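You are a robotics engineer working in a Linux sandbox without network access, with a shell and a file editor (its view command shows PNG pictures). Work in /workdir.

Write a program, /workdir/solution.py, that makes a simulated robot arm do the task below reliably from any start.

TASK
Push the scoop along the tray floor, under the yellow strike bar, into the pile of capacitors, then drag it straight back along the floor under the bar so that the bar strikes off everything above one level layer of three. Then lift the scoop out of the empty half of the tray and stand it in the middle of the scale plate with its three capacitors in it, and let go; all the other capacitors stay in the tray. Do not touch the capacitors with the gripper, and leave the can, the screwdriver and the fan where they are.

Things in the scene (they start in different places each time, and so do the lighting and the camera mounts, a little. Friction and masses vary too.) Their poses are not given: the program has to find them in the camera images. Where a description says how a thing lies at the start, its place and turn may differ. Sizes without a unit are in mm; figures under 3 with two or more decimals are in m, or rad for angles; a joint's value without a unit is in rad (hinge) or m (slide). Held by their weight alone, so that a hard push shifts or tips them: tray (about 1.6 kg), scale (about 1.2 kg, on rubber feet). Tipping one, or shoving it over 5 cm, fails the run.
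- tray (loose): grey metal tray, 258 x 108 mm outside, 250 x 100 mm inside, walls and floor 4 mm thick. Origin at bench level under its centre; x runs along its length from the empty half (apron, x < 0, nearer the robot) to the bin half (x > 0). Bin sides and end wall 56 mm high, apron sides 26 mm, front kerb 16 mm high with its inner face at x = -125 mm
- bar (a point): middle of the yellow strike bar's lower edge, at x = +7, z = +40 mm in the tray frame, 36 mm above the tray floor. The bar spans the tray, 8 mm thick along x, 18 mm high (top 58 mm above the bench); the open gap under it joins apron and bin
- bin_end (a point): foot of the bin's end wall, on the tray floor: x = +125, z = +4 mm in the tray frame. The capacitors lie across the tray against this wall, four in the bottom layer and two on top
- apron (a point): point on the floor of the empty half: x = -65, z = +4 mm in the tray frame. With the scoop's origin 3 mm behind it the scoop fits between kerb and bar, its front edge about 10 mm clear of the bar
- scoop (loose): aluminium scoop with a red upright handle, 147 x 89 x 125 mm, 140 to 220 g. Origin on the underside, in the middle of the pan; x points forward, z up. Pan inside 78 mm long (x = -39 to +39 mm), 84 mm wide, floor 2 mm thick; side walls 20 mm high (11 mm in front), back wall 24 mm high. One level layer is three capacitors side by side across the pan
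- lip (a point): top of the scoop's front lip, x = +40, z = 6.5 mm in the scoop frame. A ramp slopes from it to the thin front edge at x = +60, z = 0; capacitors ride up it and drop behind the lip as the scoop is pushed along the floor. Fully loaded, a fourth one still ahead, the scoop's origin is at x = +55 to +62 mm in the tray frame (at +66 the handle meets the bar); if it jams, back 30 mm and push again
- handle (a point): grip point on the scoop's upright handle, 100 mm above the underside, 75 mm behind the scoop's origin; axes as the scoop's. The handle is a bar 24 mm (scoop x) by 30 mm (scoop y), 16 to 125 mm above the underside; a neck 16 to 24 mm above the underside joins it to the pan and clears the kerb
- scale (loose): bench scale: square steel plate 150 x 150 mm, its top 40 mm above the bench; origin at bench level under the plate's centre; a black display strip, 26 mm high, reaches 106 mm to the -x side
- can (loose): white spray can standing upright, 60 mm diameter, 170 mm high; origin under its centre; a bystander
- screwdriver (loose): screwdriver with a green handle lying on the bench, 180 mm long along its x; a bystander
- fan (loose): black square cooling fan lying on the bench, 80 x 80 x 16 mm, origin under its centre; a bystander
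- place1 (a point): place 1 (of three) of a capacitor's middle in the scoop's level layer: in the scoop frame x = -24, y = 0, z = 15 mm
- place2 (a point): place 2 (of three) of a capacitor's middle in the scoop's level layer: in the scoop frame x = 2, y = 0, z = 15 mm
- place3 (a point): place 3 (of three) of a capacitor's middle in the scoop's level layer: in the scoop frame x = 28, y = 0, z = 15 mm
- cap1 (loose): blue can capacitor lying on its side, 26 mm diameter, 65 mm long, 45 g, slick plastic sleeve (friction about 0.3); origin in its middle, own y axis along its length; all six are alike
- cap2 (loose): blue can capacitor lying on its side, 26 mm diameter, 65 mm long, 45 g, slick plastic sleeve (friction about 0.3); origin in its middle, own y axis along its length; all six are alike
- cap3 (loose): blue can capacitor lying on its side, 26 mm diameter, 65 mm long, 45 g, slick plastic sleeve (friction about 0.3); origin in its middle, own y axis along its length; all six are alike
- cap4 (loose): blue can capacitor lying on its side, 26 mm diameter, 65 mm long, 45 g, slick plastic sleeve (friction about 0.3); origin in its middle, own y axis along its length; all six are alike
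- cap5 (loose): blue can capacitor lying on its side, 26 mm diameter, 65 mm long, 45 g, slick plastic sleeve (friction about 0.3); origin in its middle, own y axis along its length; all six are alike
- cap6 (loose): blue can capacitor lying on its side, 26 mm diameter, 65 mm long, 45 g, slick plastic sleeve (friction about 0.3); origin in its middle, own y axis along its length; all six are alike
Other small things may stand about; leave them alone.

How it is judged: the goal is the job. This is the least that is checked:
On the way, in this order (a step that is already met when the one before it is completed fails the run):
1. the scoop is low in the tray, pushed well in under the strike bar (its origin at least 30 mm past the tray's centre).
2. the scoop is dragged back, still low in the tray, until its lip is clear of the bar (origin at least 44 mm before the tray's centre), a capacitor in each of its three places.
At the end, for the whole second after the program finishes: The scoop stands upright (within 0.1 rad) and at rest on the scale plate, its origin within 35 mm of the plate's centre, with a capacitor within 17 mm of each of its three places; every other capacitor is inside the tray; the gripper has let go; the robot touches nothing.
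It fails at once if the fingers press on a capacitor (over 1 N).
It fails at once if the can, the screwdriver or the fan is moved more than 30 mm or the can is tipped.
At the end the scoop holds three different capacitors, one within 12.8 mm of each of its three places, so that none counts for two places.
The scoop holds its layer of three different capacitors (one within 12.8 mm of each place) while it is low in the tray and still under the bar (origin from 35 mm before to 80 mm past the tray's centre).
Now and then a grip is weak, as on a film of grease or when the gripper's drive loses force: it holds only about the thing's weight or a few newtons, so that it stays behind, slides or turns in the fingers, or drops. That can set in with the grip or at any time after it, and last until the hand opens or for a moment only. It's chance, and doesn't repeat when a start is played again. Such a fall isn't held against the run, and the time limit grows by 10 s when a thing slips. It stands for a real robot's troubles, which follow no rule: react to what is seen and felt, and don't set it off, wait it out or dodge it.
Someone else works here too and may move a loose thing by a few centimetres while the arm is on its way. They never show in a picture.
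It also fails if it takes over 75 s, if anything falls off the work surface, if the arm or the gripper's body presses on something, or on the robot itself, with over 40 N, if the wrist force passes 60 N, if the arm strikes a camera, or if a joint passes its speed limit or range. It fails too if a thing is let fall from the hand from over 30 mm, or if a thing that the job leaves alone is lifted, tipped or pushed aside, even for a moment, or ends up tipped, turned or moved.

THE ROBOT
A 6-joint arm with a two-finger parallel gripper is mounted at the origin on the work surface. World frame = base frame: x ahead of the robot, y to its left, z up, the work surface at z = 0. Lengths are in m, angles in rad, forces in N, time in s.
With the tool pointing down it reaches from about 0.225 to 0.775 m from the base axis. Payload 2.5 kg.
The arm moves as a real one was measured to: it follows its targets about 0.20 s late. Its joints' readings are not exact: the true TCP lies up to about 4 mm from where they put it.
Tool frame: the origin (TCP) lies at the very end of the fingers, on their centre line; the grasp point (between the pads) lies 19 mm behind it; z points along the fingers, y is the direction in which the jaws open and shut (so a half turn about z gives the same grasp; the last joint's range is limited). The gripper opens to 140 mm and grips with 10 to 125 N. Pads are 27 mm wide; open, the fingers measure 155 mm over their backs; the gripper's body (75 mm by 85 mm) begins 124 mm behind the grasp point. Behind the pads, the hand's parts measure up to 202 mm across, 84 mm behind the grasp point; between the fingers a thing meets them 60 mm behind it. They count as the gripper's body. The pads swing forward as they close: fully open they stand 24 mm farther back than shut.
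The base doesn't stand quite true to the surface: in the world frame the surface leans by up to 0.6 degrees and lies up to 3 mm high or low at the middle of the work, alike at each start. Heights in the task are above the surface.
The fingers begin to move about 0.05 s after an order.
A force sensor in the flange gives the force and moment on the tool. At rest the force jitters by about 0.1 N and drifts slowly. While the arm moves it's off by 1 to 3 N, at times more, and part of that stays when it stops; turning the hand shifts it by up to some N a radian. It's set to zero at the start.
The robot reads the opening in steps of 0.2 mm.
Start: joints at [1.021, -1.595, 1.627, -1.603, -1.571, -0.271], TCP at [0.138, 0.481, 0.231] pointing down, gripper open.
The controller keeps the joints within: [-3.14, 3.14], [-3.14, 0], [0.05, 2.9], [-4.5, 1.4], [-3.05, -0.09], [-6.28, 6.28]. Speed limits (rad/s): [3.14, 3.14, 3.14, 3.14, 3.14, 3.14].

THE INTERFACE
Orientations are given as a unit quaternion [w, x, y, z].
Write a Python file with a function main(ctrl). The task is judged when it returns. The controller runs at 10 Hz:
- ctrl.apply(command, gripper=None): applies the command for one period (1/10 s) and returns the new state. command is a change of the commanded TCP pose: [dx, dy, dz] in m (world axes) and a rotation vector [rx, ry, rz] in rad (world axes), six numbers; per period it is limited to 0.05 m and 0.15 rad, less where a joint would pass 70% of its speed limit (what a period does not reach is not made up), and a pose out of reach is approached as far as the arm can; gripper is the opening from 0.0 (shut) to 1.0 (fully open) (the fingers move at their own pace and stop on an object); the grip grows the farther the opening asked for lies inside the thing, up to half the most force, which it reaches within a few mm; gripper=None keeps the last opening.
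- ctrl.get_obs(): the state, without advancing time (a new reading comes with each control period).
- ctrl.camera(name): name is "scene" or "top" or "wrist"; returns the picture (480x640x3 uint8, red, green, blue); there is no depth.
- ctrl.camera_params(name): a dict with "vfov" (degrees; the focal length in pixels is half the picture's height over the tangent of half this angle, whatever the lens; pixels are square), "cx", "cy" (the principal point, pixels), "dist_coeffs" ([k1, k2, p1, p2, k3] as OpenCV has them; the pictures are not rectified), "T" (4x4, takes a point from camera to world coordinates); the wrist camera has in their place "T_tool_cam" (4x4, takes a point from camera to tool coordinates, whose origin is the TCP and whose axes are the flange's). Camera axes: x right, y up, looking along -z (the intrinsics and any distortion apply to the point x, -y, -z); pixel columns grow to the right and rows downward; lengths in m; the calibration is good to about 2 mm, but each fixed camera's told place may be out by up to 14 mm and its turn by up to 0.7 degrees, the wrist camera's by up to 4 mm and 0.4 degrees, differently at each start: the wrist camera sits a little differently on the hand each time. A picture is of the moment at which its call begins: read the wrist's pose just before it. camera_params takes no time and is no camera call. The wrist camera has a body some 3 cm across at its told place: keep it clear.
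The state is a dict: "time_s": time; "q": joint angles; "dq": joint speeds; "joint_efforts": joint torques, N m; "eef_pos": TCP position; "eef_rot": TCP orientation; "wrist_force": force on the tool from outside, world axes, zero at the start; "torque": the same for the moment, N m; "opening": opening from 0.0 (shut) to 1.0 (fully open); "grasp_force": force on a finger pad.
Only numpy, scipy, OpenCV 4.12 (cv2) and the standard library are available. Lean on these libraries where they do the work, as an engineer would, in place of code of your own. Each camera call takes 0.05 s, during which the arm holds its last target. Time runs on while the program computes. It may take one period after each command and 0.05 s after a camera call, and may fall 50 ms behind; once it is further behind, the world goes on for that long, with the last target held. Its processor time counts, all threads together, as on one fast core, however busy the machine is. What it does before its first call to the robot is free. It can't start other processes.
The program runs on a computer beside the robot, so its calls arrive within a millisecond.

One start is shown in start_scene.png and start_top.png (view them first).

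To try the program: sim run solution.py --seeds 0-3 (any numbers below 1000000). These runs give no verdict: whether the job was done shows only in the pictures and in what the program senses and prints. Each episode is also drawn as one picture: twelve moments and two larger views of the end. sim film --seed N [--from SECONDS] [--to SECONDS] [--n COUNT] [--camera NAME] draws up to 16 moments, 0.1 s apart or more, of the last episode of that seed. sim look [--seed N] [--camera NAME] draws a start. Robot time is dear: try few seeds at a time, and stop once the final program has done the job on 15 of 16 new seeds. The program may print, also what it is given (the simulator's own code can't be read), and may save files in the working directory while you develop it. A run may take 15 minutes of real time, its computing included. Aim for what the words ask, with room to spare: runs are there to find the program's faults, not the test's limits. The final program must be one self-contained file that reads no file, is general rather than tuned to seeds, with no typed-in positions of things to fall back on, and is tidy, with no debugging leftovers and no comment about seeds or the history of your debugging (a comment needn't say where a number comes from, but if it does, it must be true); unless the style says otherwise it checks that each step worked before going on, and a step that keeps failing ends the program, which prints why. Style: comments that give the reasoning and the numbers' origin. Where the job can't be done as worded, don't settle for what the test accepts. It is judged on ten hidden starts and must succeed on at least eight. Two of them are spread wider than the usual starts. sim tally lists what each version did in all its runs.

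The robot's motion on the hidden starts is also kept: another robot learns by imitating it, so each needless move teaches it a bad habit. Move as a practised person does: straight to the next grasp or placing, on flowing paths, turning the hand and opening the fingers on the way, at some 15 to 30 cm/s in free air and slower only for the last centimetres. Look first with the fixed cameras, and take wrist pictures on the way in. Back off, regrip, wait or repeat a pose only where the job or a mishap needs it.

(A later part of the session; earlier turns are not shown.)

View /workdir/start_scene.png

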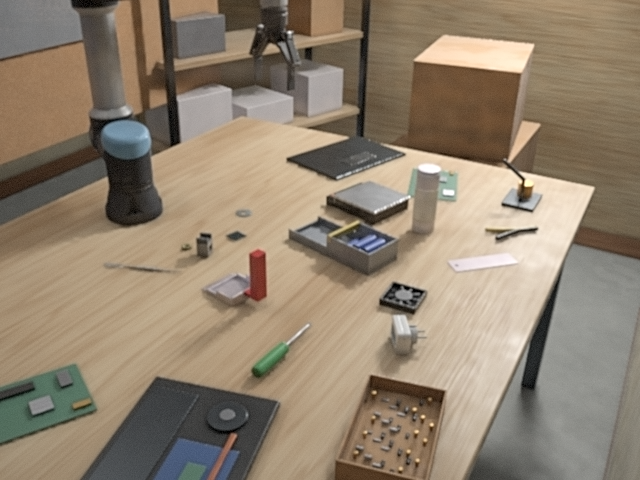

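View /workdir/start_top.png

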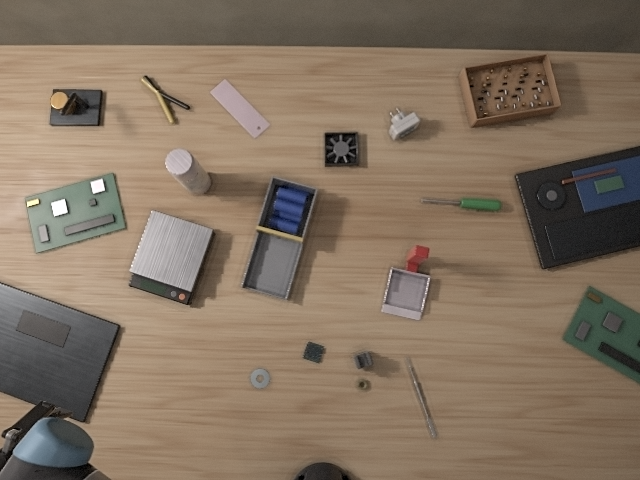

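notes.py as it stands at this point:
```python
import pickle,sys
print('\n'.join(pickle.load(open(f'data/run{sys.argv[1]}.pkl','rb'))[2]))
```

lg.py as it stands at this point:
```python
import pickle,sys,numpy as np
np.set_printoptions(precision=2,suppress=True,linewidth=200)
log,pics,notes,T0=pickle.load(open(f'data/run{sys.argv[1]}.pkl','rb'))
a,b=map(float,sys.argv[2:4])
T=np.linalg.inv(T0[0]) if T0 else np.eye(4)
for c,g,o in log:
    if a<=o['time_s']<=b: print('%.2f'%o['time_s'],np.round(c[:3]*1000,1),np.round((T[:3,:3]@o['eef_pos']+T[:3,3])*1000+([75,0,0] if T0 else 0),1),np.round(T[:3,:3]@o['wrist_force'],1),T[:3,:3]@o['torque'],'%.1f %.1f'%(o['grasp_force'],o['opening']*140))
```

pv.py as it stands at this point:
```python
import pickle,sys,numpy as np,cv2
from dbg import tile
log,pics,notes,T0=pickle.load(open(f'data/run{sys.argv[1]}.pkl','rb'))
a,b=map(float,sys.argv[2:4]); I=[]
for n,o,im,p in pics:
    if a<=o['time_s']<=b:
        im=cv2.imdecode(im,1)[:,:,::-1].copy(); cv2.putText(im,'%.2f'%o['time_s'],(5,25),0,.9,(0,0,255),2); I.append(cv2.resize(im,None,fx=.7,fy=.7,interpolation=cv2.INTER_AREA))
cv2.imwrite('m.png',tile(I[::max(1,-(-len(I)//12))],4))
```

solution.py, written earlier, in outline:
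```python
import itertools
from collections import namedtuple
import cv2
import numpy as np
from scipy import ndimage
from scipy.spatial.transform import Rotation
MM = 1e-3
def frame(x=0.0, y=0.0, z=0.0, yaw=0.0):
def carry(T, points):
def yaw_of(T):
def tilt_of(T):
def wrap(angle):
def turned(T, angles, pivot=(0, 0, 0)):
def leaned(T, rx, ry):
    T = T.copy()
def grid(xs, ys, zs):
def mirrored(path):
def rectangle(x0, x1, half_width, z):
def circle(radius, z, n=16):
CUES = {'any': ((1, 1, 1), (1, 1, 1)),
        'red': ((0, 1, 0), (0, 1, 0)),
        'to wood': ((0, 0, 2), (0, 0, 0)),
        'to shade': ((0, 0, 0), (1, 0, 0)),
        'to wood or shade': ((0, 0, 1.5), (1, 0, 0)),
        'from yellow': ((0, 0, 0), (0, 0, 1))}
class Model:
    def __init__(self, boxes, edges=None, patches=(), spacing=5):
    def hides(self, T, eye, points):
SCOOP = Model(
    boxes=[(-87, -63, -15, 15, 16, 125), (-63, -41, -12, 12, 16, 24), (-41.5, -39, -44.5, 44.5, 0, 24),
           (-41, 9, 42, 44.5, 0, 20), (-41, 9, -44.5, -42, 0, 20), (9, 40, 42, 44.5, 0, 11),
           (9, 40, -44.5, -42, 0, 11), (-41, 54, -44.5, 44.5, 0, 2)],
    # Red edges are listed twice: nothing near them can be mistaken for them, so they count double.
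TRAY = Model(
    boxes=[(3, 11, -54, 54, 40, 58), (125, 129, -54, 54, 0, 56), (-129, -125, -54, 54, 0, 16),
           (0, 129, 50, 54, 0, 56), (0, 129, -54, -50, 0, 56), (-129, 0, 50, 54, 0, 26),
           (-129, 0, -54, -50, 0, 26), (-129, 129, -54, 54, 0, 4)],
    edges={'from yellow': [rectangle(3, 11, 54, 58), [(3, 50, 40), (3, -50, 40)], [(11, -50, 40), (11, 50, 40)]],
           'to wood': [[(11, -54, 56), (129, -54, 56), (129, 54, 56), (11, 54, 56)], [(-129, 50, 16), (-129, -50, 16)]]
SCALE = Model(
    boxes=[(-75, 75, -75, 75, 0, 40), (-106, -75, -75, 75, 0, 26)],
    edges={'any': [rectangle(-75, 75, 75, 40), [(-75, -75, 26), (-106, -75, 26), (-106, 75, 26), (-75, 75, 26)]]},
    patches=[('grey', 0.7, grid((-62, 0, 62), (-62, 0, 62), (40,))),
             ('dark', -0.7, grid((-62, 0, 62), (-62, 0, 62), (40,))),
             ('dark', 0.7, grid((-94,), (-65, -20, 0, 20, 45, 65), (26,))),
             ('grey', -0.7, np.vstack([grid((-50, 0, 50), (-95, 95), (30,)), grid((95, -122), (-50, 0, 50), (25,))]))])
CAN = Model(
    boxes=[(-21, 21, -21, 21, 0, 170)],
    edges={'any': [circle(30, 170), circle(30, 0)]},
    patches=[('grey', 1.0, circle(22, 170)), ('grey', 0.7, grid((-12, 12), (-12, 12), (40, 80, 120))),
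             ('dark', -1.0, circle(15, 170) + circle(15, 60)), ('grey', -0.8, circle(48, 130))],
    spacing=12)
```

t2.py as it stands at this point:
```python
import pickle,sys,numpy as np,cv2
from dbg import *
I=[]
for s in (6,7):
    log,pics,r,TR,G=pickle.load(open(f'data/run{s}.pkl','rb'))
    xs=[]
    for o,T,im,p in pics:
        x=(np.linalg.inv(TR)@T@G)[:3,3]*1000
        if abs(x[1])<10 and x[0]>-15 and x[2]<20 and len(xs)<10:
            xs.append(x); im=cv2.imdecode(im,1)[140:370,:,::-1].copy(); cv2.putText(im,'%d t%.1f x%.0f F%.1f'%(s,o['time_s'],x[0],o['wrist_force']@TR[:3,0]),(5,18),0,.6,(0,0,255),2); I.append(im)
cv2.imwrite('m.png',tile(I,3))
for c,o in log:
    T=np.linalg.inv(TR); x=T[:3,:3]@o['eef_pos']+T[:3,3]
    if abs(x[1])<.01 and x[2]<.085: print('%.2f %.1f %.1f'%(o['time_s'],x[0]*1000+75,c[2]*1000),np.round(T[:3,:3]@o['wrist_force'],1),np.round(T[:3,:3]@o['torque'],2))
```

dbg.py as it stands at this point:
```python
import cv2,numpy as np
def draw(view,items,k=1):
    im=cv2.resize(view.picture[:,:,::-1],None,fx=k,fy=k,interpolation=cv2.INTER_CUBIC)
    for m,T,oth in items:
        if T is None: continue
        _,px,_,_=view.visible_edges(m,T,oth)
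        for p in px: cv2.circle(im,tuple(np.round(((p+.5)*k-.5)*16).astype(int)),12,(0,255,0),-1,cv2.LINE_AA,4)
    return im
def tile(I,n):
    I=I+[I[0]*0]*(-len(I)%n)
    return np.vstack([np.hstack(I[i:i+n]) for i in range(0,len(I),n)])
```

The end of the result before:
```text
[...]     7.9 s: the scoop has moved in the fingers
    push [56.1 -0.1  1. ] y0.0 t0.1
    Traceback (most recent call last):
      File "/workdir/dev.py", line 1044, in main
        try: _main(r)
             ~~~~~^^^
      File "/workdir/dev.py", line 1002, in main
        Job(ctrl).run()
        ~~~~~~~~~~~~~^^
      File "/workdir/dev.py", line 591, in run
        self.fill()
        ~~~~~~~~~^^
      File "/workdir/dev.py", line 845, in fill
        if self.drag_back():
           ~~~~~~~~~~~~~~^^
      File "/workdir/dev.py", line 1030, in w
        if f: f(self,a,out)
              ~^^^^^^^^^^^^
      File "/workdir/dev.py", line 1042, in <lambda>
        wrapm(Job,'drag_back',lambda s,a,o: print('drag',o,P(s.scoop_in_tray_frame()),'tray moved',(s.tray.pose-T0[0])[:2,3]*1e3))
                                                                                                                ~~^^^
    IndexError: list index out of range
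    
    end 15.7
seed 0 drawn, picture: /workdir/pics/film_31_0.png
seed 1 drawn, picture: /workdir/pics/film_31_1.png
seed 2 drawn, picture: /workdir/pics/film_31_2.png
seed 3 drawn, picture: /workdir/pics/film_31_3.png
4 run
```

```bash
cd /workdir; python3 notes.py 0 | awk '$1>5.5 && $1<9' | grep -v refine; echo; python3 notes.py 2 | awk '$1>2.9'| cut -c1-70; python3 notes.py 3 | awk '$1>6.5 && $1<12'; python3 lg.py 2 7 9;  python3 lg.py 3 7 9; python3 pv.py 2 7.2 13; cp m.png m1.png; python3 pv.py 3 7 11
```

View /workdir/m1.png

View /workdir/m.png

```text
5.63   hold d [-0.4  0.1  0.8] m0.88
5.63   sight tray False [556.4 -98.5   0. ] y-17.1 t0.0
5.88   hold d [-0.4  0.1  0.9] m0.87
5.88   sight tray False [556.4 -98.5   0. ] y-17.1 t0.0
6.13   hold d [-0.3  0.1  0.8] m0.86
6.13   sight tray False [556.4 -98.5   0. ] y-17.1 t0.0
6.38   hold d [-0.2  0.   0.5] m0.88
6.38   sight tray True [ 550.1 -101.4    2.5] y-15.9 t0.0
6.63   hold d [ 0.1 -0.1  0.1] m0.84
6.63   sight tray True [ 550.7 -101.1    2.5] y-16.0 t0.0
6.73 > lower
6.88   hold d [-0.3  0.2  0.5] m0.86
6.88   sight tray True [ 551.  -100.7    3.3] y-16.1 t0.0
7.13   hold d [ 0.3  0.  -0.3] m0.83
7.13   sight tray True [543.3 -98.6   1.7] y-16.5 t0.0
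7.18 > recover
7.38 > deliver
7.63   hold d [-0.9  0.4  0.8] m0.80
7.73 cross [-7.4  3.1 -0.  -6.4 -0.   0. ] [-0. -0.  0.  0.  0.  0.] 0.026615289473949002
7.88   hold d [ 0.2 -0.  -0.2] m0.83
7.88   sight tray True [ 552.5 -101.1    2.3] y-16.5 t0.0
7.88 > lower
8.18   hold d [ 0.4 -0.1 -0.6] m0.82
8.18   sight tray True [ 551.3 -100.5    3.8] y-16.1 t0.0
8.43   hold d [ 0.3 -0.1 -0.3] m0.82
8.48   sight tray True [ 551.2 -100.6    3. ] y-16.3 t0.0
8.73   hold d [-0.1 -0.1 -0.1] m0.88
8.73   sight tray True [ 550.8 -101.3    1.2] y-16.5 t0.0

2.94     refine m0.62 [ 492.9 -338.4   -1.3] y-81.0 t0.1
2.94   sight scoop True [ 492.9 -338.4   -1.3] y-81.0 t0.0
3.19     refine m0.67 [ 491.4 -331.5   -0.6] y-81.6 t0.1
3.19   sight scoop True [ 491.4 -331.5   -0.6] y-81.6 t0.0
3.44     refine m0.80 [ 491.  -329.8    0.8] y-81.7 t0.0
3.44   sight scoop True [ 491.  -329.8    0.8] y-81.7 t0.0
3.69     refine m0.81 [ 507.4 -338.1    1. ] y-81.7 t0.0
3.69   sight scoop True [ 507.4 -338.1    1. ] y-81.7 t0.0
3.69 > recover
4.31     refine m0.71 [ 507.3 -338.7    1.5] y-81.6 t0.1
4.31 > take_scoop
4.31 cross [16.1 -8.7 -0.   0.1  1.1 -0.3] [0. 0. 0. 0. 0. 0.] 0.06111
4.46     refine m0.74 [ 507.6 -337.5    3.8] y-81.4 t0.1
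4.46   sight scoop True [ 507.6 -337.5    3.8] y-81.4 t0.1
4.71     refine m0.75 [ 507.6 -337.6    4.6] y-81.5 t0.1
4.71   sight scoop True [ 507.6 -337.6    4.6] y-81.5 t0.1
4.96     refine m0.81 [ 507.7 -337.9    2.8] y-81.4 t0.1
4.96   sight scoop True [ 507.7 -337.9    2.8] y-81.4 t0.1
5.21     refine m0.82 [ 508.  -337.9    2.5] y-81.4 t0.1
5.21   sight scoop True [ 508.  -337.9    2.5] y-81.4 t0.1
5.46     refine m0.81 [ 508.  -337.6    2.4] y-81.3 t0.1
5.46   sight scoop True [ 508.  -337.6    2.4] y-81.3 t0.1
5.71     refine m0.79 [ 507.7 -337.8    2. ] y-81.3 t0.1
5.71   sight scoop True [ 507.7 -337.8    2. ] y-81.3 t0.1
5.96     refine m0.76 [ 507.5 -337.9    2.7] y-81.5 t0.0
5.96   sight scoop True [ 507.5 -337.9    2.7] y-81.5 t0.1
6.06 > close
6.41     refine m0.78 [ 508.1 -339.     3. ] y-81.4 t0.1
6.41 held [ 0.  75.9 70.4] y90.0 t0.0
6.41 > deliver
6.66     refine m0.77 [ 507.7 -338.4    4.1] y-81.4 t0.1
6.66   hold d [ 0.1 -0.2 -0.1] m0.77
6.91     refine m0.73 [ 507.6 -338.7   25.1] y-81.4 t0.1
6.91   hold d [-0.2  0.   0.4] m0.73
6.91 cross [-138.   303.5   -0.  1175.6   -1.2    0.2] [-0. -0.  0.  0
7.16     refine m0.73 [ 507.8 -338.    59.6] y-81.2 t0.1
7.16   hold d [-0.1 -0.1  0.5] m0.73
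7.16     refine m0.96 [486.2  -0.2   0.4] y-13.4 t0.0
7.16   sight tray False [500.    4.2   0. ] y-14.1 t0.0
7.41     refine m0.77 [ 504.5 -320.1   64.6] y-77.4 t0.1
7.41   hold d [-0.6 -0.4  6.2] m0.77
7.41     refine m0.91 [485.4   0.4  -0.2] y-13.4 t0.0
7.41   sight tray True [485.4   0.4  -0.2] y-13.4 t0.0
7.66     refine m0.84 [ 494.5 -265.3   59.2] y-66.3 t0.3
7.66   hold d [-0.6 -1.2 13.1] m0.84
7.66 > recover
7.91     refine m0.86 [ 478.1 -212.5   59.2] y-55.4 t0.4
7.91   hold d [-0.8 -1.1 13.3] m0.86
7.91 > deliver
8.16     refine m0.95 [ 475.3 -205.8   59.3] y-53.8 t0.6
8.16   hold d [-0.3  0.2  0.6] m0.95
8.16 cross [-86.7 178.3  -0.  705.2   6.5   4.5] [-0. -0.  0.  0.  0. 
8.41     refine m0.87 [ 475.  -204.1   68.4] y-53.5 t0.5
8.41   hold d [-0.2  0.1  0.1] m0.87
8.41     refine m0.85 [489.4  -1.   -1.6] y-13.7 t0.0
8.41   sight tray True [489.4  -1.   -1.6] y-13.7 t0.0
8.71     refine m0.89 [ 471.4 -184.1   71.3] y-49.7 t0.6
8.71   hold d [-0.1  0.2  0.6] m0.89
8.71     refine m0.78 [489.5  -0.8  -0.5] y-13.6 t0.0
8.71   sight tray True [489.5  -0.8  -0.5] y-13.6 t0.0
8.96     refine m0.88 [ 461.  -125.1   71.7] y-39.2 t0.4
8.96   hold d [-0.   0.2  0.5] m0.88
8.96     refine m0.68 [489.4  -1.   -0. ] y-14.0 t0.1
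8.96   sight tray True [489.4  -1.   -0. ] y-14.0 t0.0
9.26     refine m0.88 [440.8 -44.2  72.5] y-24.8 t0.1
9.26   hold d [ 0.5  0.2 -0.4] m0.88
9.26     refine m0.73 [490.1  -0.7   0. ] y-13.9 t0.0
9.26   sight tray True [490.1  -0.7   0. ] y-13.9 t0.0
9.26 > lower
9.51     refine m0.83 [426.2   3.   72.2] y-16.2 t0.2
9.51   hold d [ 0.5 -0.2 -1.7] m0.83
9.51     refine m0.85 [491.1  -1.    0. ] y-14.3 t0.0
9.51   sight tray True [491.1  -1.    0. ] y-14.3 t0.0
9.76     refine m0.76 [422.5  14.7  54.6] y-14.0 t0.7
9.76   hold d [-0.2 -0.5 -2.5] m0.76
9.76     refine m0.84 [491.4  -1.3   0.5] y-14.3 t0.0
9.76   sight tray True [491.4  -1.3   0.5] y-14.3 t0.0
10.01     refine m0.78 [422.5  16.4  23. ] y-13.9 t0.5
10.01   hold d [ 0.1 -0.7 -2.2] m0.78
10.01     refine m0.68 [490.5  -1.1   0.5] y-14.1 t0.0
10.01   sight tray True [490.5  -1.1   0.5] y-14.1 t0.0
10.61 > recover
11.22     refine m0.75 [424.3  13.   -6.7] y-13.0 t0.2
11.22 > take_scoop
11.38     refine m0.73 [424.5  12.7  -7.2] y-13.0 t0.3
11.38   sight scoop True [424.5  12.7  -7.2] y-13.0 t0.2
11.62     refine m0.74 [424.2  13.   -6.6] y-13.1 t0.3
11.62   sight scoop True [424.2  13.   -6.6] y-13.1 t0.2
11.88     refine m0.66 [424.3  12.3  -6.5] y-13.3 t0.3
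11.88   sight scoop True [424.3  12.3  -6.5] y-13.3 t0.2
12.12     refine m0.57 [425.9  15.5  -8.6] y-10.0 t0.1
12.12   sight scoop True [425.9  15.5  -8.6] y-10.0 t0.2
12.38     refine m0.68 [424.4  13.   -6.1] y-12.9 t0.3
12.38   sight scoop True [424.4  13.   -6.1] y-12.9 t0.2
12.62     refine m0.66 [424.6  13.5  -5.7] y-12.8 t0.2
12.62   sight scoop True [424.6  13.5  -5.7] y-12.8 t0.2
12.88     refine m0.68 [424.4  12.4  -6.1] y-13.4 t0.3
12.88   sight scoop True [424.4  12.4  -6.1] y-13.4 t0.2
13.12     refine m0.68 [424.5  12.9  -6.2] y-13.0 t0.3
13.12   sight scoop True [424.5  12.9  -6.2] y-13.0 t0.2
13.38     refine m0.69 [424.4  12.8  -6.1] y-13.1 t0.3
13.38   sight scoop True [424.4  12.8  -6.1] y-13.1 t0.2
13.57 > close
13.93     refine m0.64 [424.4  12.8  -6.2] y-12.9 t0.2
13.93 held [-0.1 74.4 70. ] y89.9 t0.0
13.93 > push
15.97     refine m0.87 [491.4  -2.2  -0.6] y-14.1 t0.1
15.97   sight tray True [491.4  -2.2  -0.6] y-14.1 t0.0
15.97 > drag_back
16.12     refine m0.76 [489.7  -2.1  -4.6] y-14.1 t0.1
16.12   sight tray True [489.7  -2.1  -4.6] y-14.1 t0.0
16.38     refine m0.83 [491.   -2.   -0.6] y-14.1 t0.1
16.38   sight tray True [491.   -2.   -0.6] y-14.1 t0.0
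16.62     refine m0.86 [490.5  -2.   -1.3] y-14.2 t0.0
16.62   sight tray True [490.5  -2.   -1.3] y-14.2 t0.0
16.88     refine m0.63 [491.4   1.8  -1.4] y-14.0 t0.0
16.88   sight tray True [491.4   1.8  -1.4] y-14.0 t0.0
17.12     refine m0.72 [491.3   1.9  -0.9] y-13.8 t0.0
17.12   sight tray True [491.3   1.9  -0.9] y-13.8 t0.0
17.38     refine m0.79 [490.4  -1.    0.7] y-14.9 t0.0
17.38   sight tray True [490.4  -1.    0.7] y-14.9 t0.0
17.62     refine m0.82 [490.2  -1.    2.2] y-14.8 t0.0
17.62   sight tray True [490.2  -1.    2.2] y-14.8 t0.0
17.62 > deliver
18.12     refine m0.75 [424.8  15.8  18.5] y-15.3 t0.4
18.12   hold d [-0.7  2.3 -1.3] m0.75
18.23 cross [-57.  321.2  -0.   12.9   0.6   2.9] [-0. -0.  0.  0.  0.
18.38     refine m0.64 [423.3  16.4  55.1] y-15.1 t0.3
18.38   hold d [-0.6  0.2 -0.3] m0.64
18.38     refine m0.00 [366.  339.2   0. ] y-25.1 t0.0
18.38   sight scale False [366.  339.2   0. ] y-3.1 t0.0
18.62     refine m0.73 [424.2  20.9  71.8] y-15.2 t0.5
18.62   hold d [-0.3  2.2 -1.6] m0.73
18.62     refine m0.00 [366.  339.2   0. ] y-25.1 t0.0
18.62   sight scale False [366.  339.2   0. ] y-3.1 t0.0
18.88     refine m0.82 [419.5  49.6  73.3] y-15.1 t0.5
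18.88   hold d [-0.4  2.3 -1.5] m0.82
18.88     refine m0.00 [366.  339.2   0. ] y-25.1 t0.0
18.88   sight scale False [366.  339.2   0. ] y-3.1 t0.0
19.12     refine m0.75 [410.5 102.3  73.1] y-15.0 t0.4
19.12   hold d [-0.5  2.3 -1.2] m0.75
19.12     refine m0.72 [356.9 334.   -0. ] y-2.7 t0.0
19.12   sight scale True [356.9 334.   -0. ] y-2.7 t0.0
19.38     refine m0.67 [397.5 161.4  72. ] y-14.4 t0.2
19.38   hold d [ 0.   0.2 -0. ] m0.67
19.38     refine m0.74 [354.3 334.8  -3. ] y-3.1 t0.0
19.38   sight scale True [354.3 334.8  -3. ] y-3.1 t0.0
19.62     refine m0.68 [382.6 216.6  74.1] y-14.5 t0.2
19.62   hold d [-0.3  2.  -2.2] m0.68
19.62     refine m0.81 [354.2 335.2  -3.6] y-3.0 t0.0
19.62   sight scale True [354.2 335.2  -3.6] y-3.0 t0.0
19.88     refine m0.71 [368.8 274.1  73.4] y-14.6 t0.3
19.88   hold d [-0.   2.3 -1.3] m0.71
19.88     refine m0.87 [352.  334.7   1.5] y-3.2 t0.0
19.88   sight scale True [352.  334.7   1.5] y-3.2 t0.0
19.88 > lower
20.12     refine m0.60 [357.6 318.2  70.8] y-14.2 t0.2
20.12   hold d [ 0.   0.2 -0.2] m0.60
20.12     refine m0.87 [351.4 332.6   1.6] y-3.2 t0.0
20.12   sight scale True [351.4 332.6   1.6] y-3.2 t0.0
20.38     refine m0.61 [354.6 331.   55.4] y-14.4 t0.2
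20.38   hold d [-1.   2.3  0.3] m0.61
20.38     refine m0.85 [351.6 332.6   0.9] y-3.1 t0.0
20.38   sight scale True [351.6 332.6   0.9] y-3.1 t0.0
21.88 > recover
22.07 > deliver
22.23     refine m0.61 [351.1 332.9  31. ] y-14.2 t0.0
22.23   hold d [ 0.4 -0.1 -0.6] m0.61
22.48     refine m0.71 [353.2 330.9  39.6] y-14.4 t0.5
22.48   hold d [-0.9  2.5 -1. ] m0.71
22.48 cross [ 0.1 -0.1 -0.   0.  -0.  -0. ] [0. 0. 0. 0. 0. 0.] 0.01
22.73     refine m0.57 [351.6 332.6  64.1] y-14.2 t0.1
22.73   hold d [-0.   0.1 -0.2] m0.57
22.73     refine m0.86 [354.6 332.8  -4. ] y-2.5 t0.0
22.73   sight scale True [354.6 332.8  -4. ] y-2.5 t0.0
22.77 > lower
23.02     refine m0.66 [353.1 331.2  69.7] y-14.5 t0.3
23.02   hold d [-1.1  1.5  1.2] m0.66
23.02     refine m0.66 [355.6 332.2   0.1] y-3.1 t0.0
23.02   sight scale True [355.6 332.2   0.1] y-3.1 t0.0
23.27     refine m0.72 [356.3 331.2  56. ] y-14.5 t0.4
23.27   hold d [-0.9  2.5 -1.1] m0.72
23.27     refine m0.82 [351.6 334.2   1.2] y-3.2 t0.0
23.27   sight scale True [351.6 334.2   1.2] y-3.2 t0.0
24.48 > let_go
25.62     refine m0.54 [343.9 334.6  29.1] y-17.9 t0.0
25.62   sight scoop False [351.4 334.   29. ] y-14.2 t0.0
25.62 > recover
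26.24     refine m0.77 [353.8 337.9  40.2] y-14.3 t0.0
26.24 > take_scoop
26.49     refine m0.74 [353.7 338.1  40.5] y-14.5 t0.1
26.49   sight scoop True [353.7 338.1  40.5] y-14.5 t0.0
26.74     refine m0.73 [354.  338.6  39.2] y-14.3 t0.0
26.74   sight scoop True [354.  338.6  39.2] y-14.3 t0.0
26.99     refine m0.63 [352.4 338.4  42.9] y-13.6 t0.1
26.99   sight scoop True [352.4 338.4  42.9] y-13.6 t0.0
27.24     refine m0.68 [352.5 338.3  42.8] y-13.8 t0.2
27.24   sight scoop True [352.5 338.3  42.8] y-13.8 t0.0
27.44 > close
27.79     refine m0.73 [352.5 339.3  42.8] y-13.7 t0.1
27.79 held [ 0.6 74.6 67.8] y90.1 t0.0
27.79 > deliver
27.94     refine m0.76 [352.7 338.9  42.2] y-13.8 t0.2
27.94   hold d [-0.2  0.3  0.6] m0.76
28.19     refine m0.79 [352.2 338.4  48.3] y-13.8 t0.3
28.19   hold d [-0.4  0.5  1.7] m0.79
28.19 cross [-0.5 -4.9 -0.  -0.1 -0.8  0.3] [ 0. -0.  0.  0.  0.  0.] 
28.44     refine m0.75 [352.5 338.5  66.8] y-13.7 t0.2
28.44   hold d [-0.3  0.5  1.8] m0.75
28.44     refine m0.88 [351.7 332.5   1.5] y-3.2 t0.0
28.44   sight scale True [351.7 332.5   1.5] y-3.2 t0.0
28.44 > lower
28.69     refine m0.77 [352.1 336.3  69.8] y-13.6 t0.1
28.69   hold d [-0.2  0.3  1.4] m0.77
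28.69     refine m0.87 [354.7 332.1  -5.1] y-2.8 t0.0
28.69   sight scale True [354.7 332.1  -5.1] y-2.8 t0.0
28.94     refine m0.73 [352.3 333.   55.5] y-13.7 t0.2
28.94   hold d [-0.2  0.3  1.1] m0.73
28.94     refine m0.90 [354.9 331.9  -5.5] y-2.9 t0.0
28.94   sight scale True [354.9 331.9  -5.5] y-2.9 t0.0
29.34 > let_go
30.49     refine m0.78 [355.9 332.2  40.3] y-14.3 t0.1
30.49   sight scoop True [355.9 332.2  40.3] y-14.3 t0.0
30.49     refine m0.88 [354.9 334.   -5.1] y-3.2 t0.0
30.54   sight scale True [354.9 334.   -5.1] y-3.2 t0.0
6.54   sight tray True [533.4  -8.5   3.9] y3.0 t0.0
6.79     refine m0.80 [485.7  21.   72.7] y-31.4 t0.2
6.79   hold d [ 0.2  0.1 -0.7] m0.80
6.84     refine m0.84 [533.4  -8.4   4.2] y3.1 t0.0
6.84   sight tray True [533.4  -8.4   4.2] y3.1 t0.0
7.09     refine m0.77 [478.8   4.8  72.1] y-15.4 t0.3
7.09   hold d [ 0.1  0.  -0.2] m0.77
7.14     refine m0.82 [533.3  -8.    4.2] y3.2 t0.0
7.14   sight tray True [533.3  -8.    4.2] y3.2 t0.0
7.24 > lower
7.39     refine m0.71 [469.9  -6.2  70.4] y-2.7 t0.3
7.39   hold d [-0.9 -0.9  1.4] m0.71
7.39     refine m0.84 [533.4  -8.1   4.3] y3.3 t0.0
7.44   sight tray True [533.4  -8.1   4.3] y3.3 t0.0
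7.69     refine m0.85 [463.8 -12.1  66.9] y2.2 t0.4
7.69   hold d [ 0.2  0.5 -2.3] m0.85
7.74     refine m0.87 [533.6  -8.3   4.9] y3.2 t0.0
7.74   sight tray True [533.6  -8.3   4.9] y3.2 t0.0
7.99     refine m0.66 [463.2 -11.8  27.8] y3.0 t0.2
7.99   hold d [-0.6  0.5  7.3] m0.66
7.99 > recover
8.62     refine m0.64 [462.6  -5.8  -6.8] y6.0 t0.1
9.35     refine m0.58 [463.7 -14.1  13.1] y3.3 t1.0
9.35     refine m0.67 [464.6 -13.7   9.9] y2.9 t1.4
9.35     refine m0.66 [464.7 -13.7   9.6] y2.8 t1.4
9.35 > take_scoop
9.50     refine m0.54 [462.1 -11.6  -7.5] y1.7 t0.1
9.50   sight scoop False [462.6  -5.8  -6.8] y6.0 t0.1
9.75     refine m0.50 [461.7 -11.6  -8.5] y1.3 t0.1
9.75   sight scoop False [462.6  -5.8  -6.8] y6.0 t0.1
10.00     refine m0.62 [468.1  -8.7  -2.2] y4.2 t0.1
10.00   sight scoop True [468.1  -8.7  -2.2] y4.2 t0.1
10.25     refine m0.54 [464.7 -11.5  -3.7] y2.5 t0.1
10.25   sight scoop False [468.1  -8.7  -2.2] y4.2 t0.1
10.50     refine m0.55 [464.7 -11.8  -3.1] y2.5 t0.0
10.50   sight scoop True [464.7 -11.8  -3.1] y2.5 t0.1
10.75     refine m0.55 [462.9 -11.9  -2.9] y2.5 t0.1
10.75   sight scoop False [464.7 -11.8  -3.1] y2.5 t0.1
11.00     refine m0.66 [468.3 -11.9  -1.8] y2.7 t0.1
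11.00   sight scoop True [468.3 -11.9  -1.8] y2.7 t0.1
11.25     refine m0.58 [468.  -11.9  -2.3] y2.4 t0.1
11.25   sight scoop True [468.  -11.9  -2.3] y2.4 t0.1
11.50     refine m0.53 [464.8 -11.7  -3.1] y2.5 t0.1
11.50   sight scoop False [468.  -11.9  -2.3] y2.4 t0.1
11.70 > close
7.01 [-0.5  1.2 11.1] [ 145.1 -253.5  118.8] [-1.2 -1.9 -1.1] [ 0.04 -0.02 -0.03] 61.1 23.1
7.11 [-3.5  7.8  1.6] [ 144.4 -252.6  130. ] [-1.  -2.1 -0.4] [-0.04 -0.07 -0.04] 61.1 23.1
7.26 [-8.3 18.2  0. ] [ 140.1 -247.4  138.6] [-0.9 -3.1 -1. ] [-0.09 -0.11 -0.04] 18.1 23.7
7.36 [-12.8  28.1   0. ] [ 132.9 -238.2  140.6] [-0.6 -3.  -0.7] [-0.18 -0.18 -0.03] 12.0 23.7
7.51 [-17.   32.9   0. ] [ 114.7 -215.2  141.8] [ 0.6 -2.9 -2. ] [-0.12 -0.14 -0.03] 67.2 22.3
7.61 [-22.7  31.5   0. ] [  98.  -195.8  142.2] [ 0.8 -2.6 -0.2] [-0.06 -0.18 -0.03] 67.2 22.3
7.76 [0. 0. 0.] [  68.  -166.3  142.6] [-3.3 -0.2 -1.8] [ 0.32  0.29 -0.01] 67.3 22.3
7.86 [0. 0. 0.] [  58.8 -158.1  142.3] [-2.  -1.3 -1.3] [ 0.17  0.16 -0.02] 67.3 22.3
8.01 [0.  0.  2.1] [  54.1 -154.1  142.1] [-0.6 -1.3 -1.3] [ 0.07  0.07 -0.02] 67.3 22.3
8.11 [0.  0.  6.9] [  53.2 -153.4  143.1] [-0.3 -1.2 -1.5] [ 0.05  0.04 -0.01] 67.3 22.3
8.26 [-0.6  1.2  4.4] [  52.8 -153.1  148.2] [-0.7 -1.3 -2. ] [ 0.03  0.02 -0.02] 67.3 22.3
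8.36 [-3.7  7.7  0.2] [  52.1 -152.3  151.7] [-0.6 -2.  -1.5] [-0.05 -0.03 -0.03] 67.3 22.3
8.56 [-7.7 17.8  0. ] [  47.1 -146.2  154.7] [ 0.3 -2.6 -1.9] [-0.13 -0.09 -0.03] 67.3 22.3
8.66 [-11.2  27.5   0. ] [  40.7 -137.7  155.1] [ 0.8 -2.5 -2. ] [-0.21 -0.12 -0.03] 67.3 22.3
8.81 [-15.1  33.    0. ] [  24.1 -115.2  155.5] [ 0.8 -3.  -1.2] [-0.17 -0.11 -0.03] 67.3 22.3
8.91 [-16.2  33.3   0. ] [  9.1 -95.3 155.6] [-0.  -2.2 -1.3] [-0.12 -0.09 -0.01] 67.3 22.3
7.04 [ -6.3 -15.2   0. ] [406.   24.  141.6] [-2.  -3.  -2.2] [ 0.04  0.07 -0.01] 62.0 22.9
7.24 [ -4.3 -10.1   0. ] [397.    2.7 141.6] [-1.6 -2.7 -2.3] [-0.04  0.07 -0.02] 62.0 22.9
7.34 [-1.9 -4.5 -1.8] [393.7  -4.8 141.4] [-2.1 -3.4 -1.6] [-0.08  0.09 -0.01] 62.0 22.9
7.54 [ -0.4  -0.8 -10.4] [389.6 -14.5 139.6] [-1.7 -3.1 -1.1] [-0.09  0.09 -0.01] 62.0 22.9
7.64 [ -0.   -0.  -17.8] [389.1 -16.2 134.2] [-2.2 -3.2 -0.8] [-0.08  0.08 -0.01] 62.0 22.9
7.84 [  0.    0.  -17.9] [388.4 -17.3 115.5] [-2.3 -3.6 -0.9] [-0.07  0.08 -0.01] 62.0 22.9
7.94 [  0.    0.  -10.8] [388.6 -17.5 104.7] [-2.3 -2.9 -1.3] [-0.07  0.08 -0.01] 62.0 22.9
8.09 [0. 0. 0.] [388.2 -17.4  89.4] [-1.9 -3.1 -2.5] [-0.07  0.1  -0.  ] 62.0 22.9
8.19 [0. 0. 0.] [388.2 -17.4  85.4] [-2.  -3.7 -2.2] [-0.07  0.07 -0.01] 62.0 22.9
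8.29 [0. 0. 0.] [388.2 -17.4  83.8] [-1.9 -3.  -0.2] [-0.05 -0.   -0.01] 0.0 32.8
8.39 [0. 0. 0.] [388.3 -17.4  83.2] [-2.  -3.4  0.1] [-0.05  0.02 -0.01] 0.0 57.7
8.49 [0. 0. 0.] [388.3 -17.4  83. ] [-2.1 -3.1 -0.4] [-0.06  0.01 -0.01] 0.0 59.9
```

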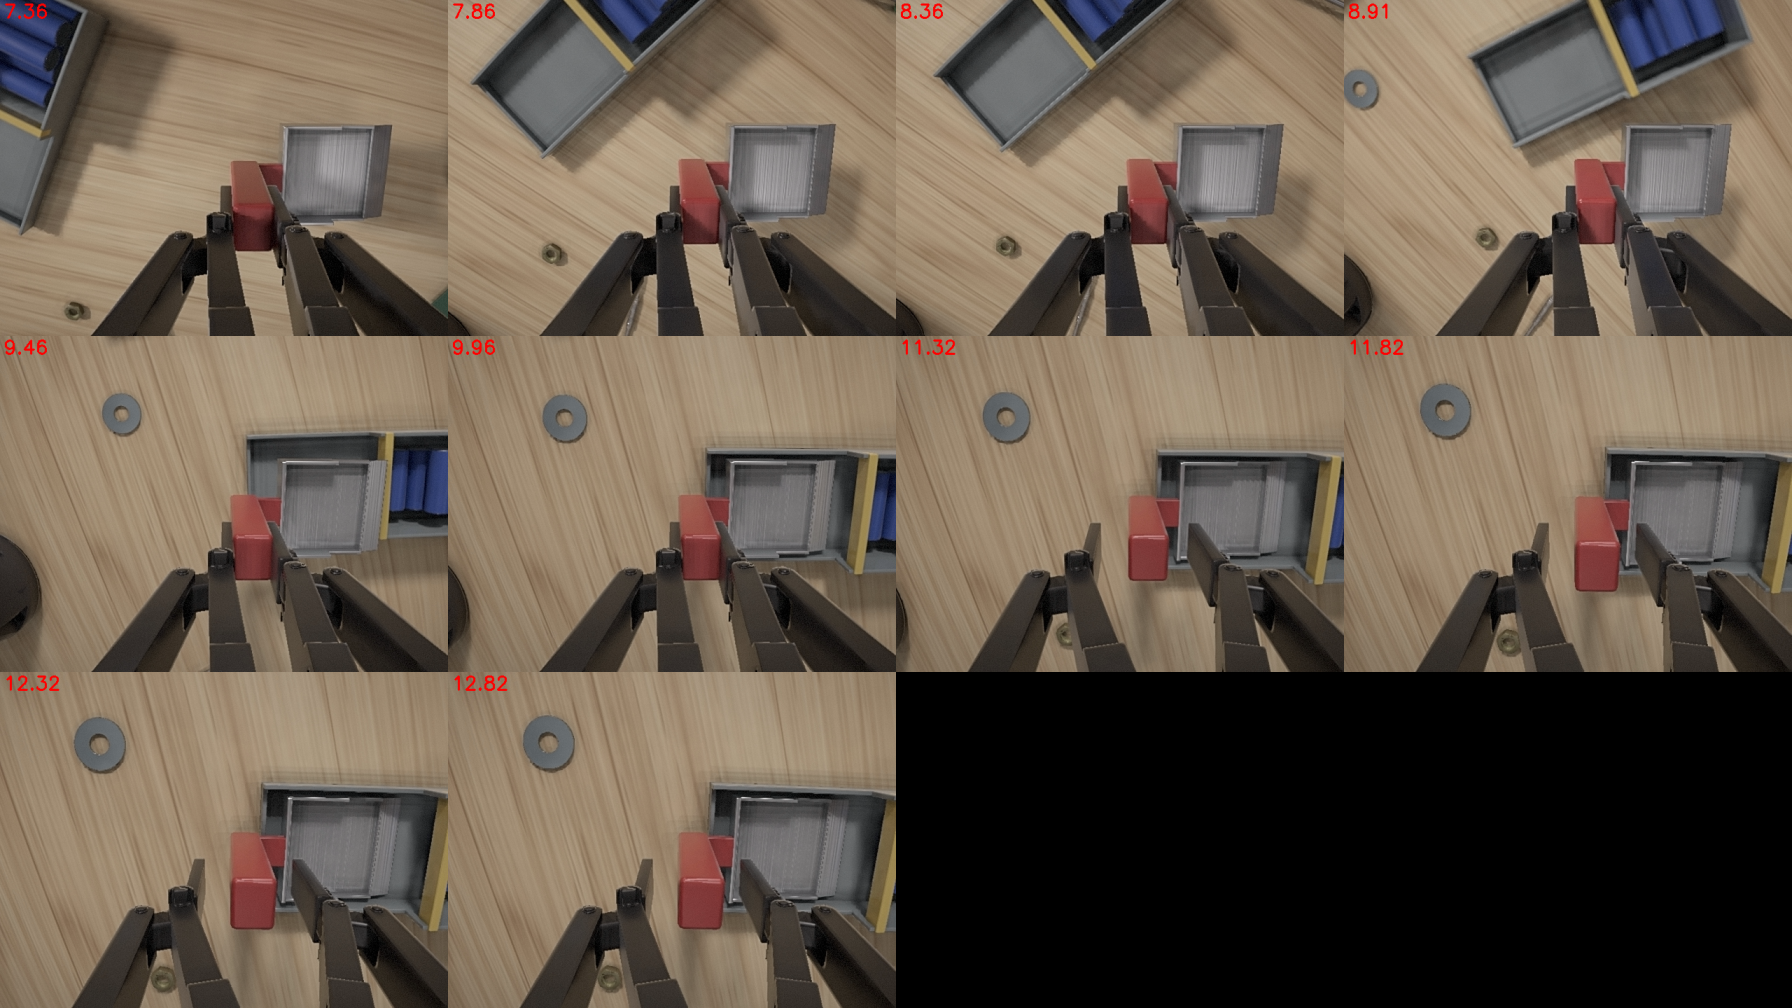

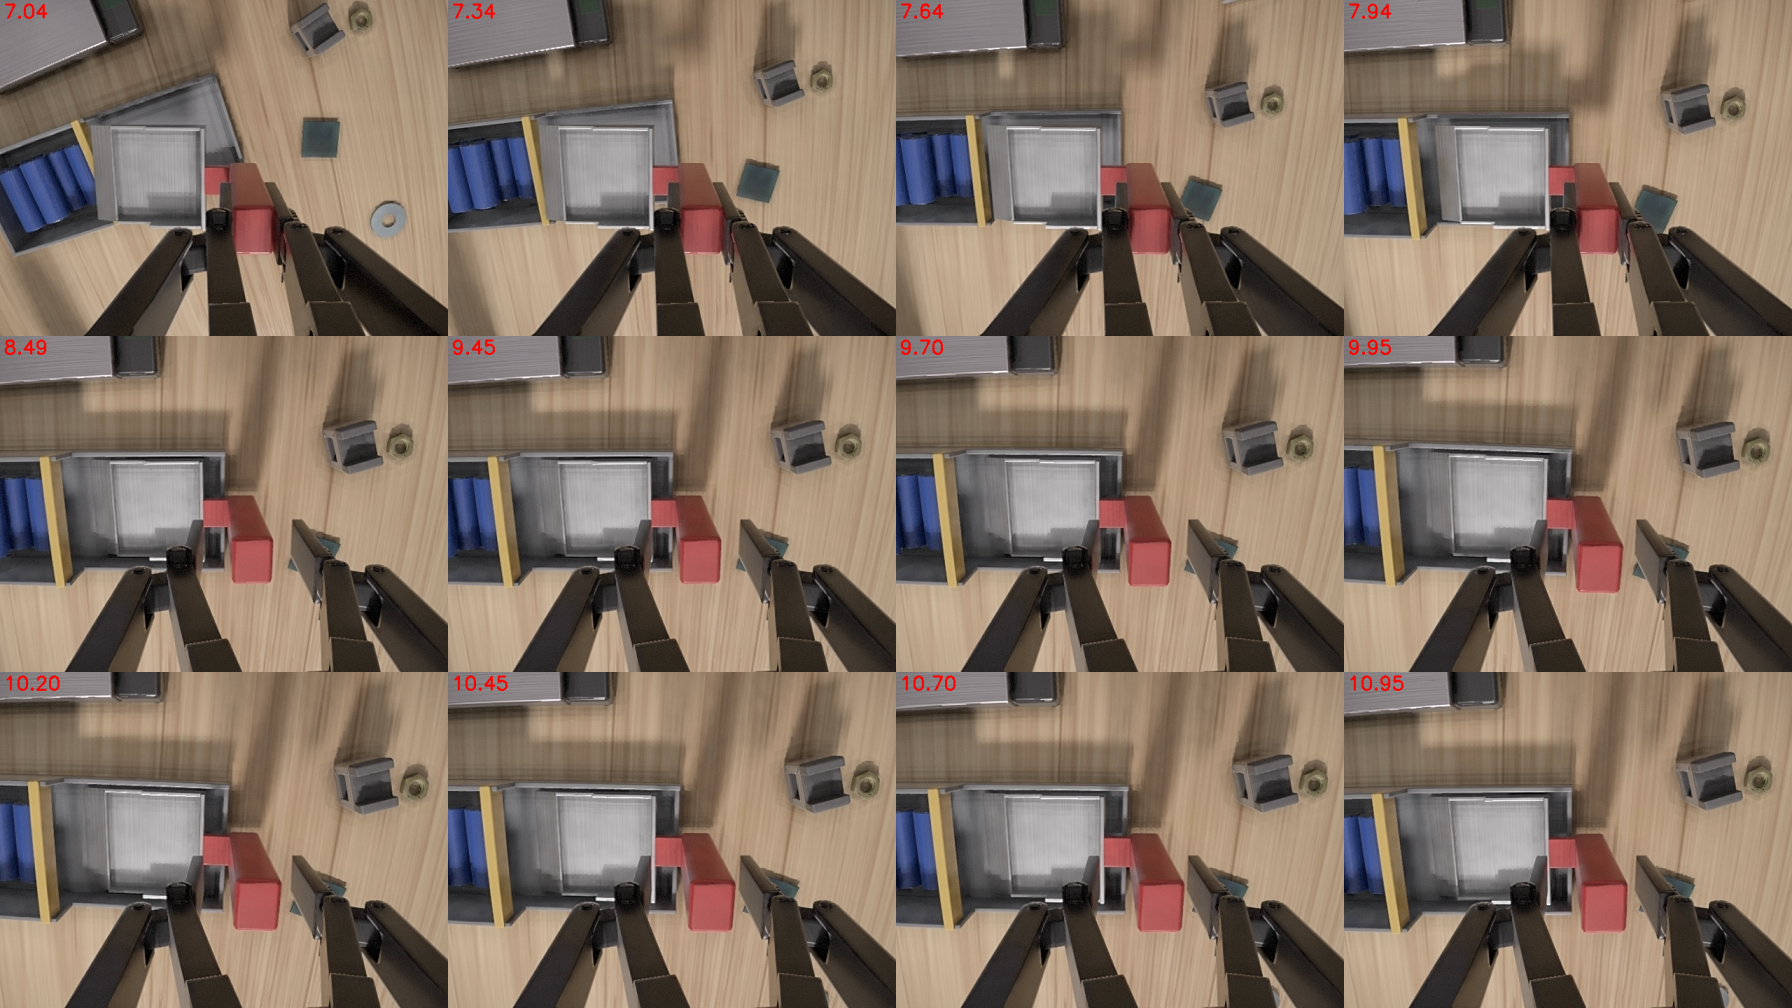

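```bash
cd /workdir; python3 lg.py 2 3.2 4.0 | cut -c1-70; python3 lg.py 3 1.3 1.7| cut -c1-70; cat > t4.py <<'E'
import pickle,sys,numpy as np,cv2,re
from solution import *; from dbg import *
def tool(o):
    T=frame(*o['eef_pos']); T[:3,:3]=Rotation.from_quat(np.roll(o['eef_rot'],-1)).as_matrix(); return T
def get(s,t):
    log,pics,notes,T0=pickle.load(open(f'data/run{s}.pkl','rb'))
    n,o,im,p=min(pics,key=lambda k:abs(k[1]['time_s']-t)); T=tool(o)
    return View('wrist',cv2.imdecode(im,1),p,T@p['T_tool_cam']),[(fingers(o['opening']),T)]
if __name__=='__main__':
  I=[]
  for s,t,M,T,k in [(2,6.35,SCOOP,frame(.5081,-.339,.003,np.radians(-81.4)),4),(2,13.8,SCOOP,frame(.4244,.0128,.003,np.radians(-12.9)),4),(2,28.9,SCALE,frame(.353,.332,0,np.radians(-3)),2),(0,7.1,TRAY,frame(.551,-.1007,.003,np.radians(-16.1)),2)]:
    v,h=get(s,t); T,m=v.refine(M,T,STANDING,h); print(T[:3,3],m)
    c=v.project(carry(T,[[-.015,0,.03]]))[0]*k
    x0=int(np.clip(c[0]-500,0,640*k-1000));y0=int(np.clip(c[1]-380,0,480*k-760))
    I.append(draw(v,[(M,T,h)],k)[y0:y0+760,x0:x0+1000])
  cv2.imwrite('m.png',tile(I,2))
E
sed -i 's/,12,(0,255,0)/,22,(0,255,0)/' dbg.py; python3 t4.py
```

View /workdir/m.png

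```text
3.29 [  5.8  -8.5 -16.3] [ 110.4 -232.3  203.9] [-0.7 -3.   0.1] [-0.1
3.39 [  1.7  -0.4 -21.4] [ 119.2 -243.6  191.7] [-1.1 -2.7  1.3] [-0.1
3.54 [ -0.2   2.2 -25.3] [ 125.9 -250.5  168.7] [-0.7 -1.6  1. ] [-0.0
3.64 [ -0.1   0.9 -23.7] [ 127.5 -251.1  150.9] [-1.6 -2.5  1.3] [-0.0
3.79 [0. 0. 0.] [ 127.2 -250.1  123.3] [-1.9 -1.7 -1.1] [ 0.01 -0.03 -
3.89 [0. 0. 0.] [ 127.  -249.8  115.3] [-1.6 -1.6 -0.3] [ 0.   -0.03 -
3.99 [0. 0. 0.] [ 127.1 -249.7  112.3] [-1.4 -1.7 -0.2] [-0.   -0.03 -
1.38 [ 32.1 -19.4   0. ] [324.9 369.4 231.3] [-2.   0.4  0.4] [0.03 0.
1.53 [ 32.1 -19.4  -0.4] [363.7 345.9 231.3] [-1.9 -0.2 -0.4] [0.02 0.
1.63 [ 32.1 -19.4  -3.6] [389.1 330.8 231.1] [-2.4  0.2  0.3] [0.05 0.
[ 0.50812199 -0.33889797  0.00304881] 0.7407407407407407
[0.42482333 0.01654749 0.00867985] 0.8875
[ 0.354589    0.33274327 -0.00471553] 0.823076923076923
[ 0.55084413 -0.10032403  0.00351008] 0.6188118811881188
```

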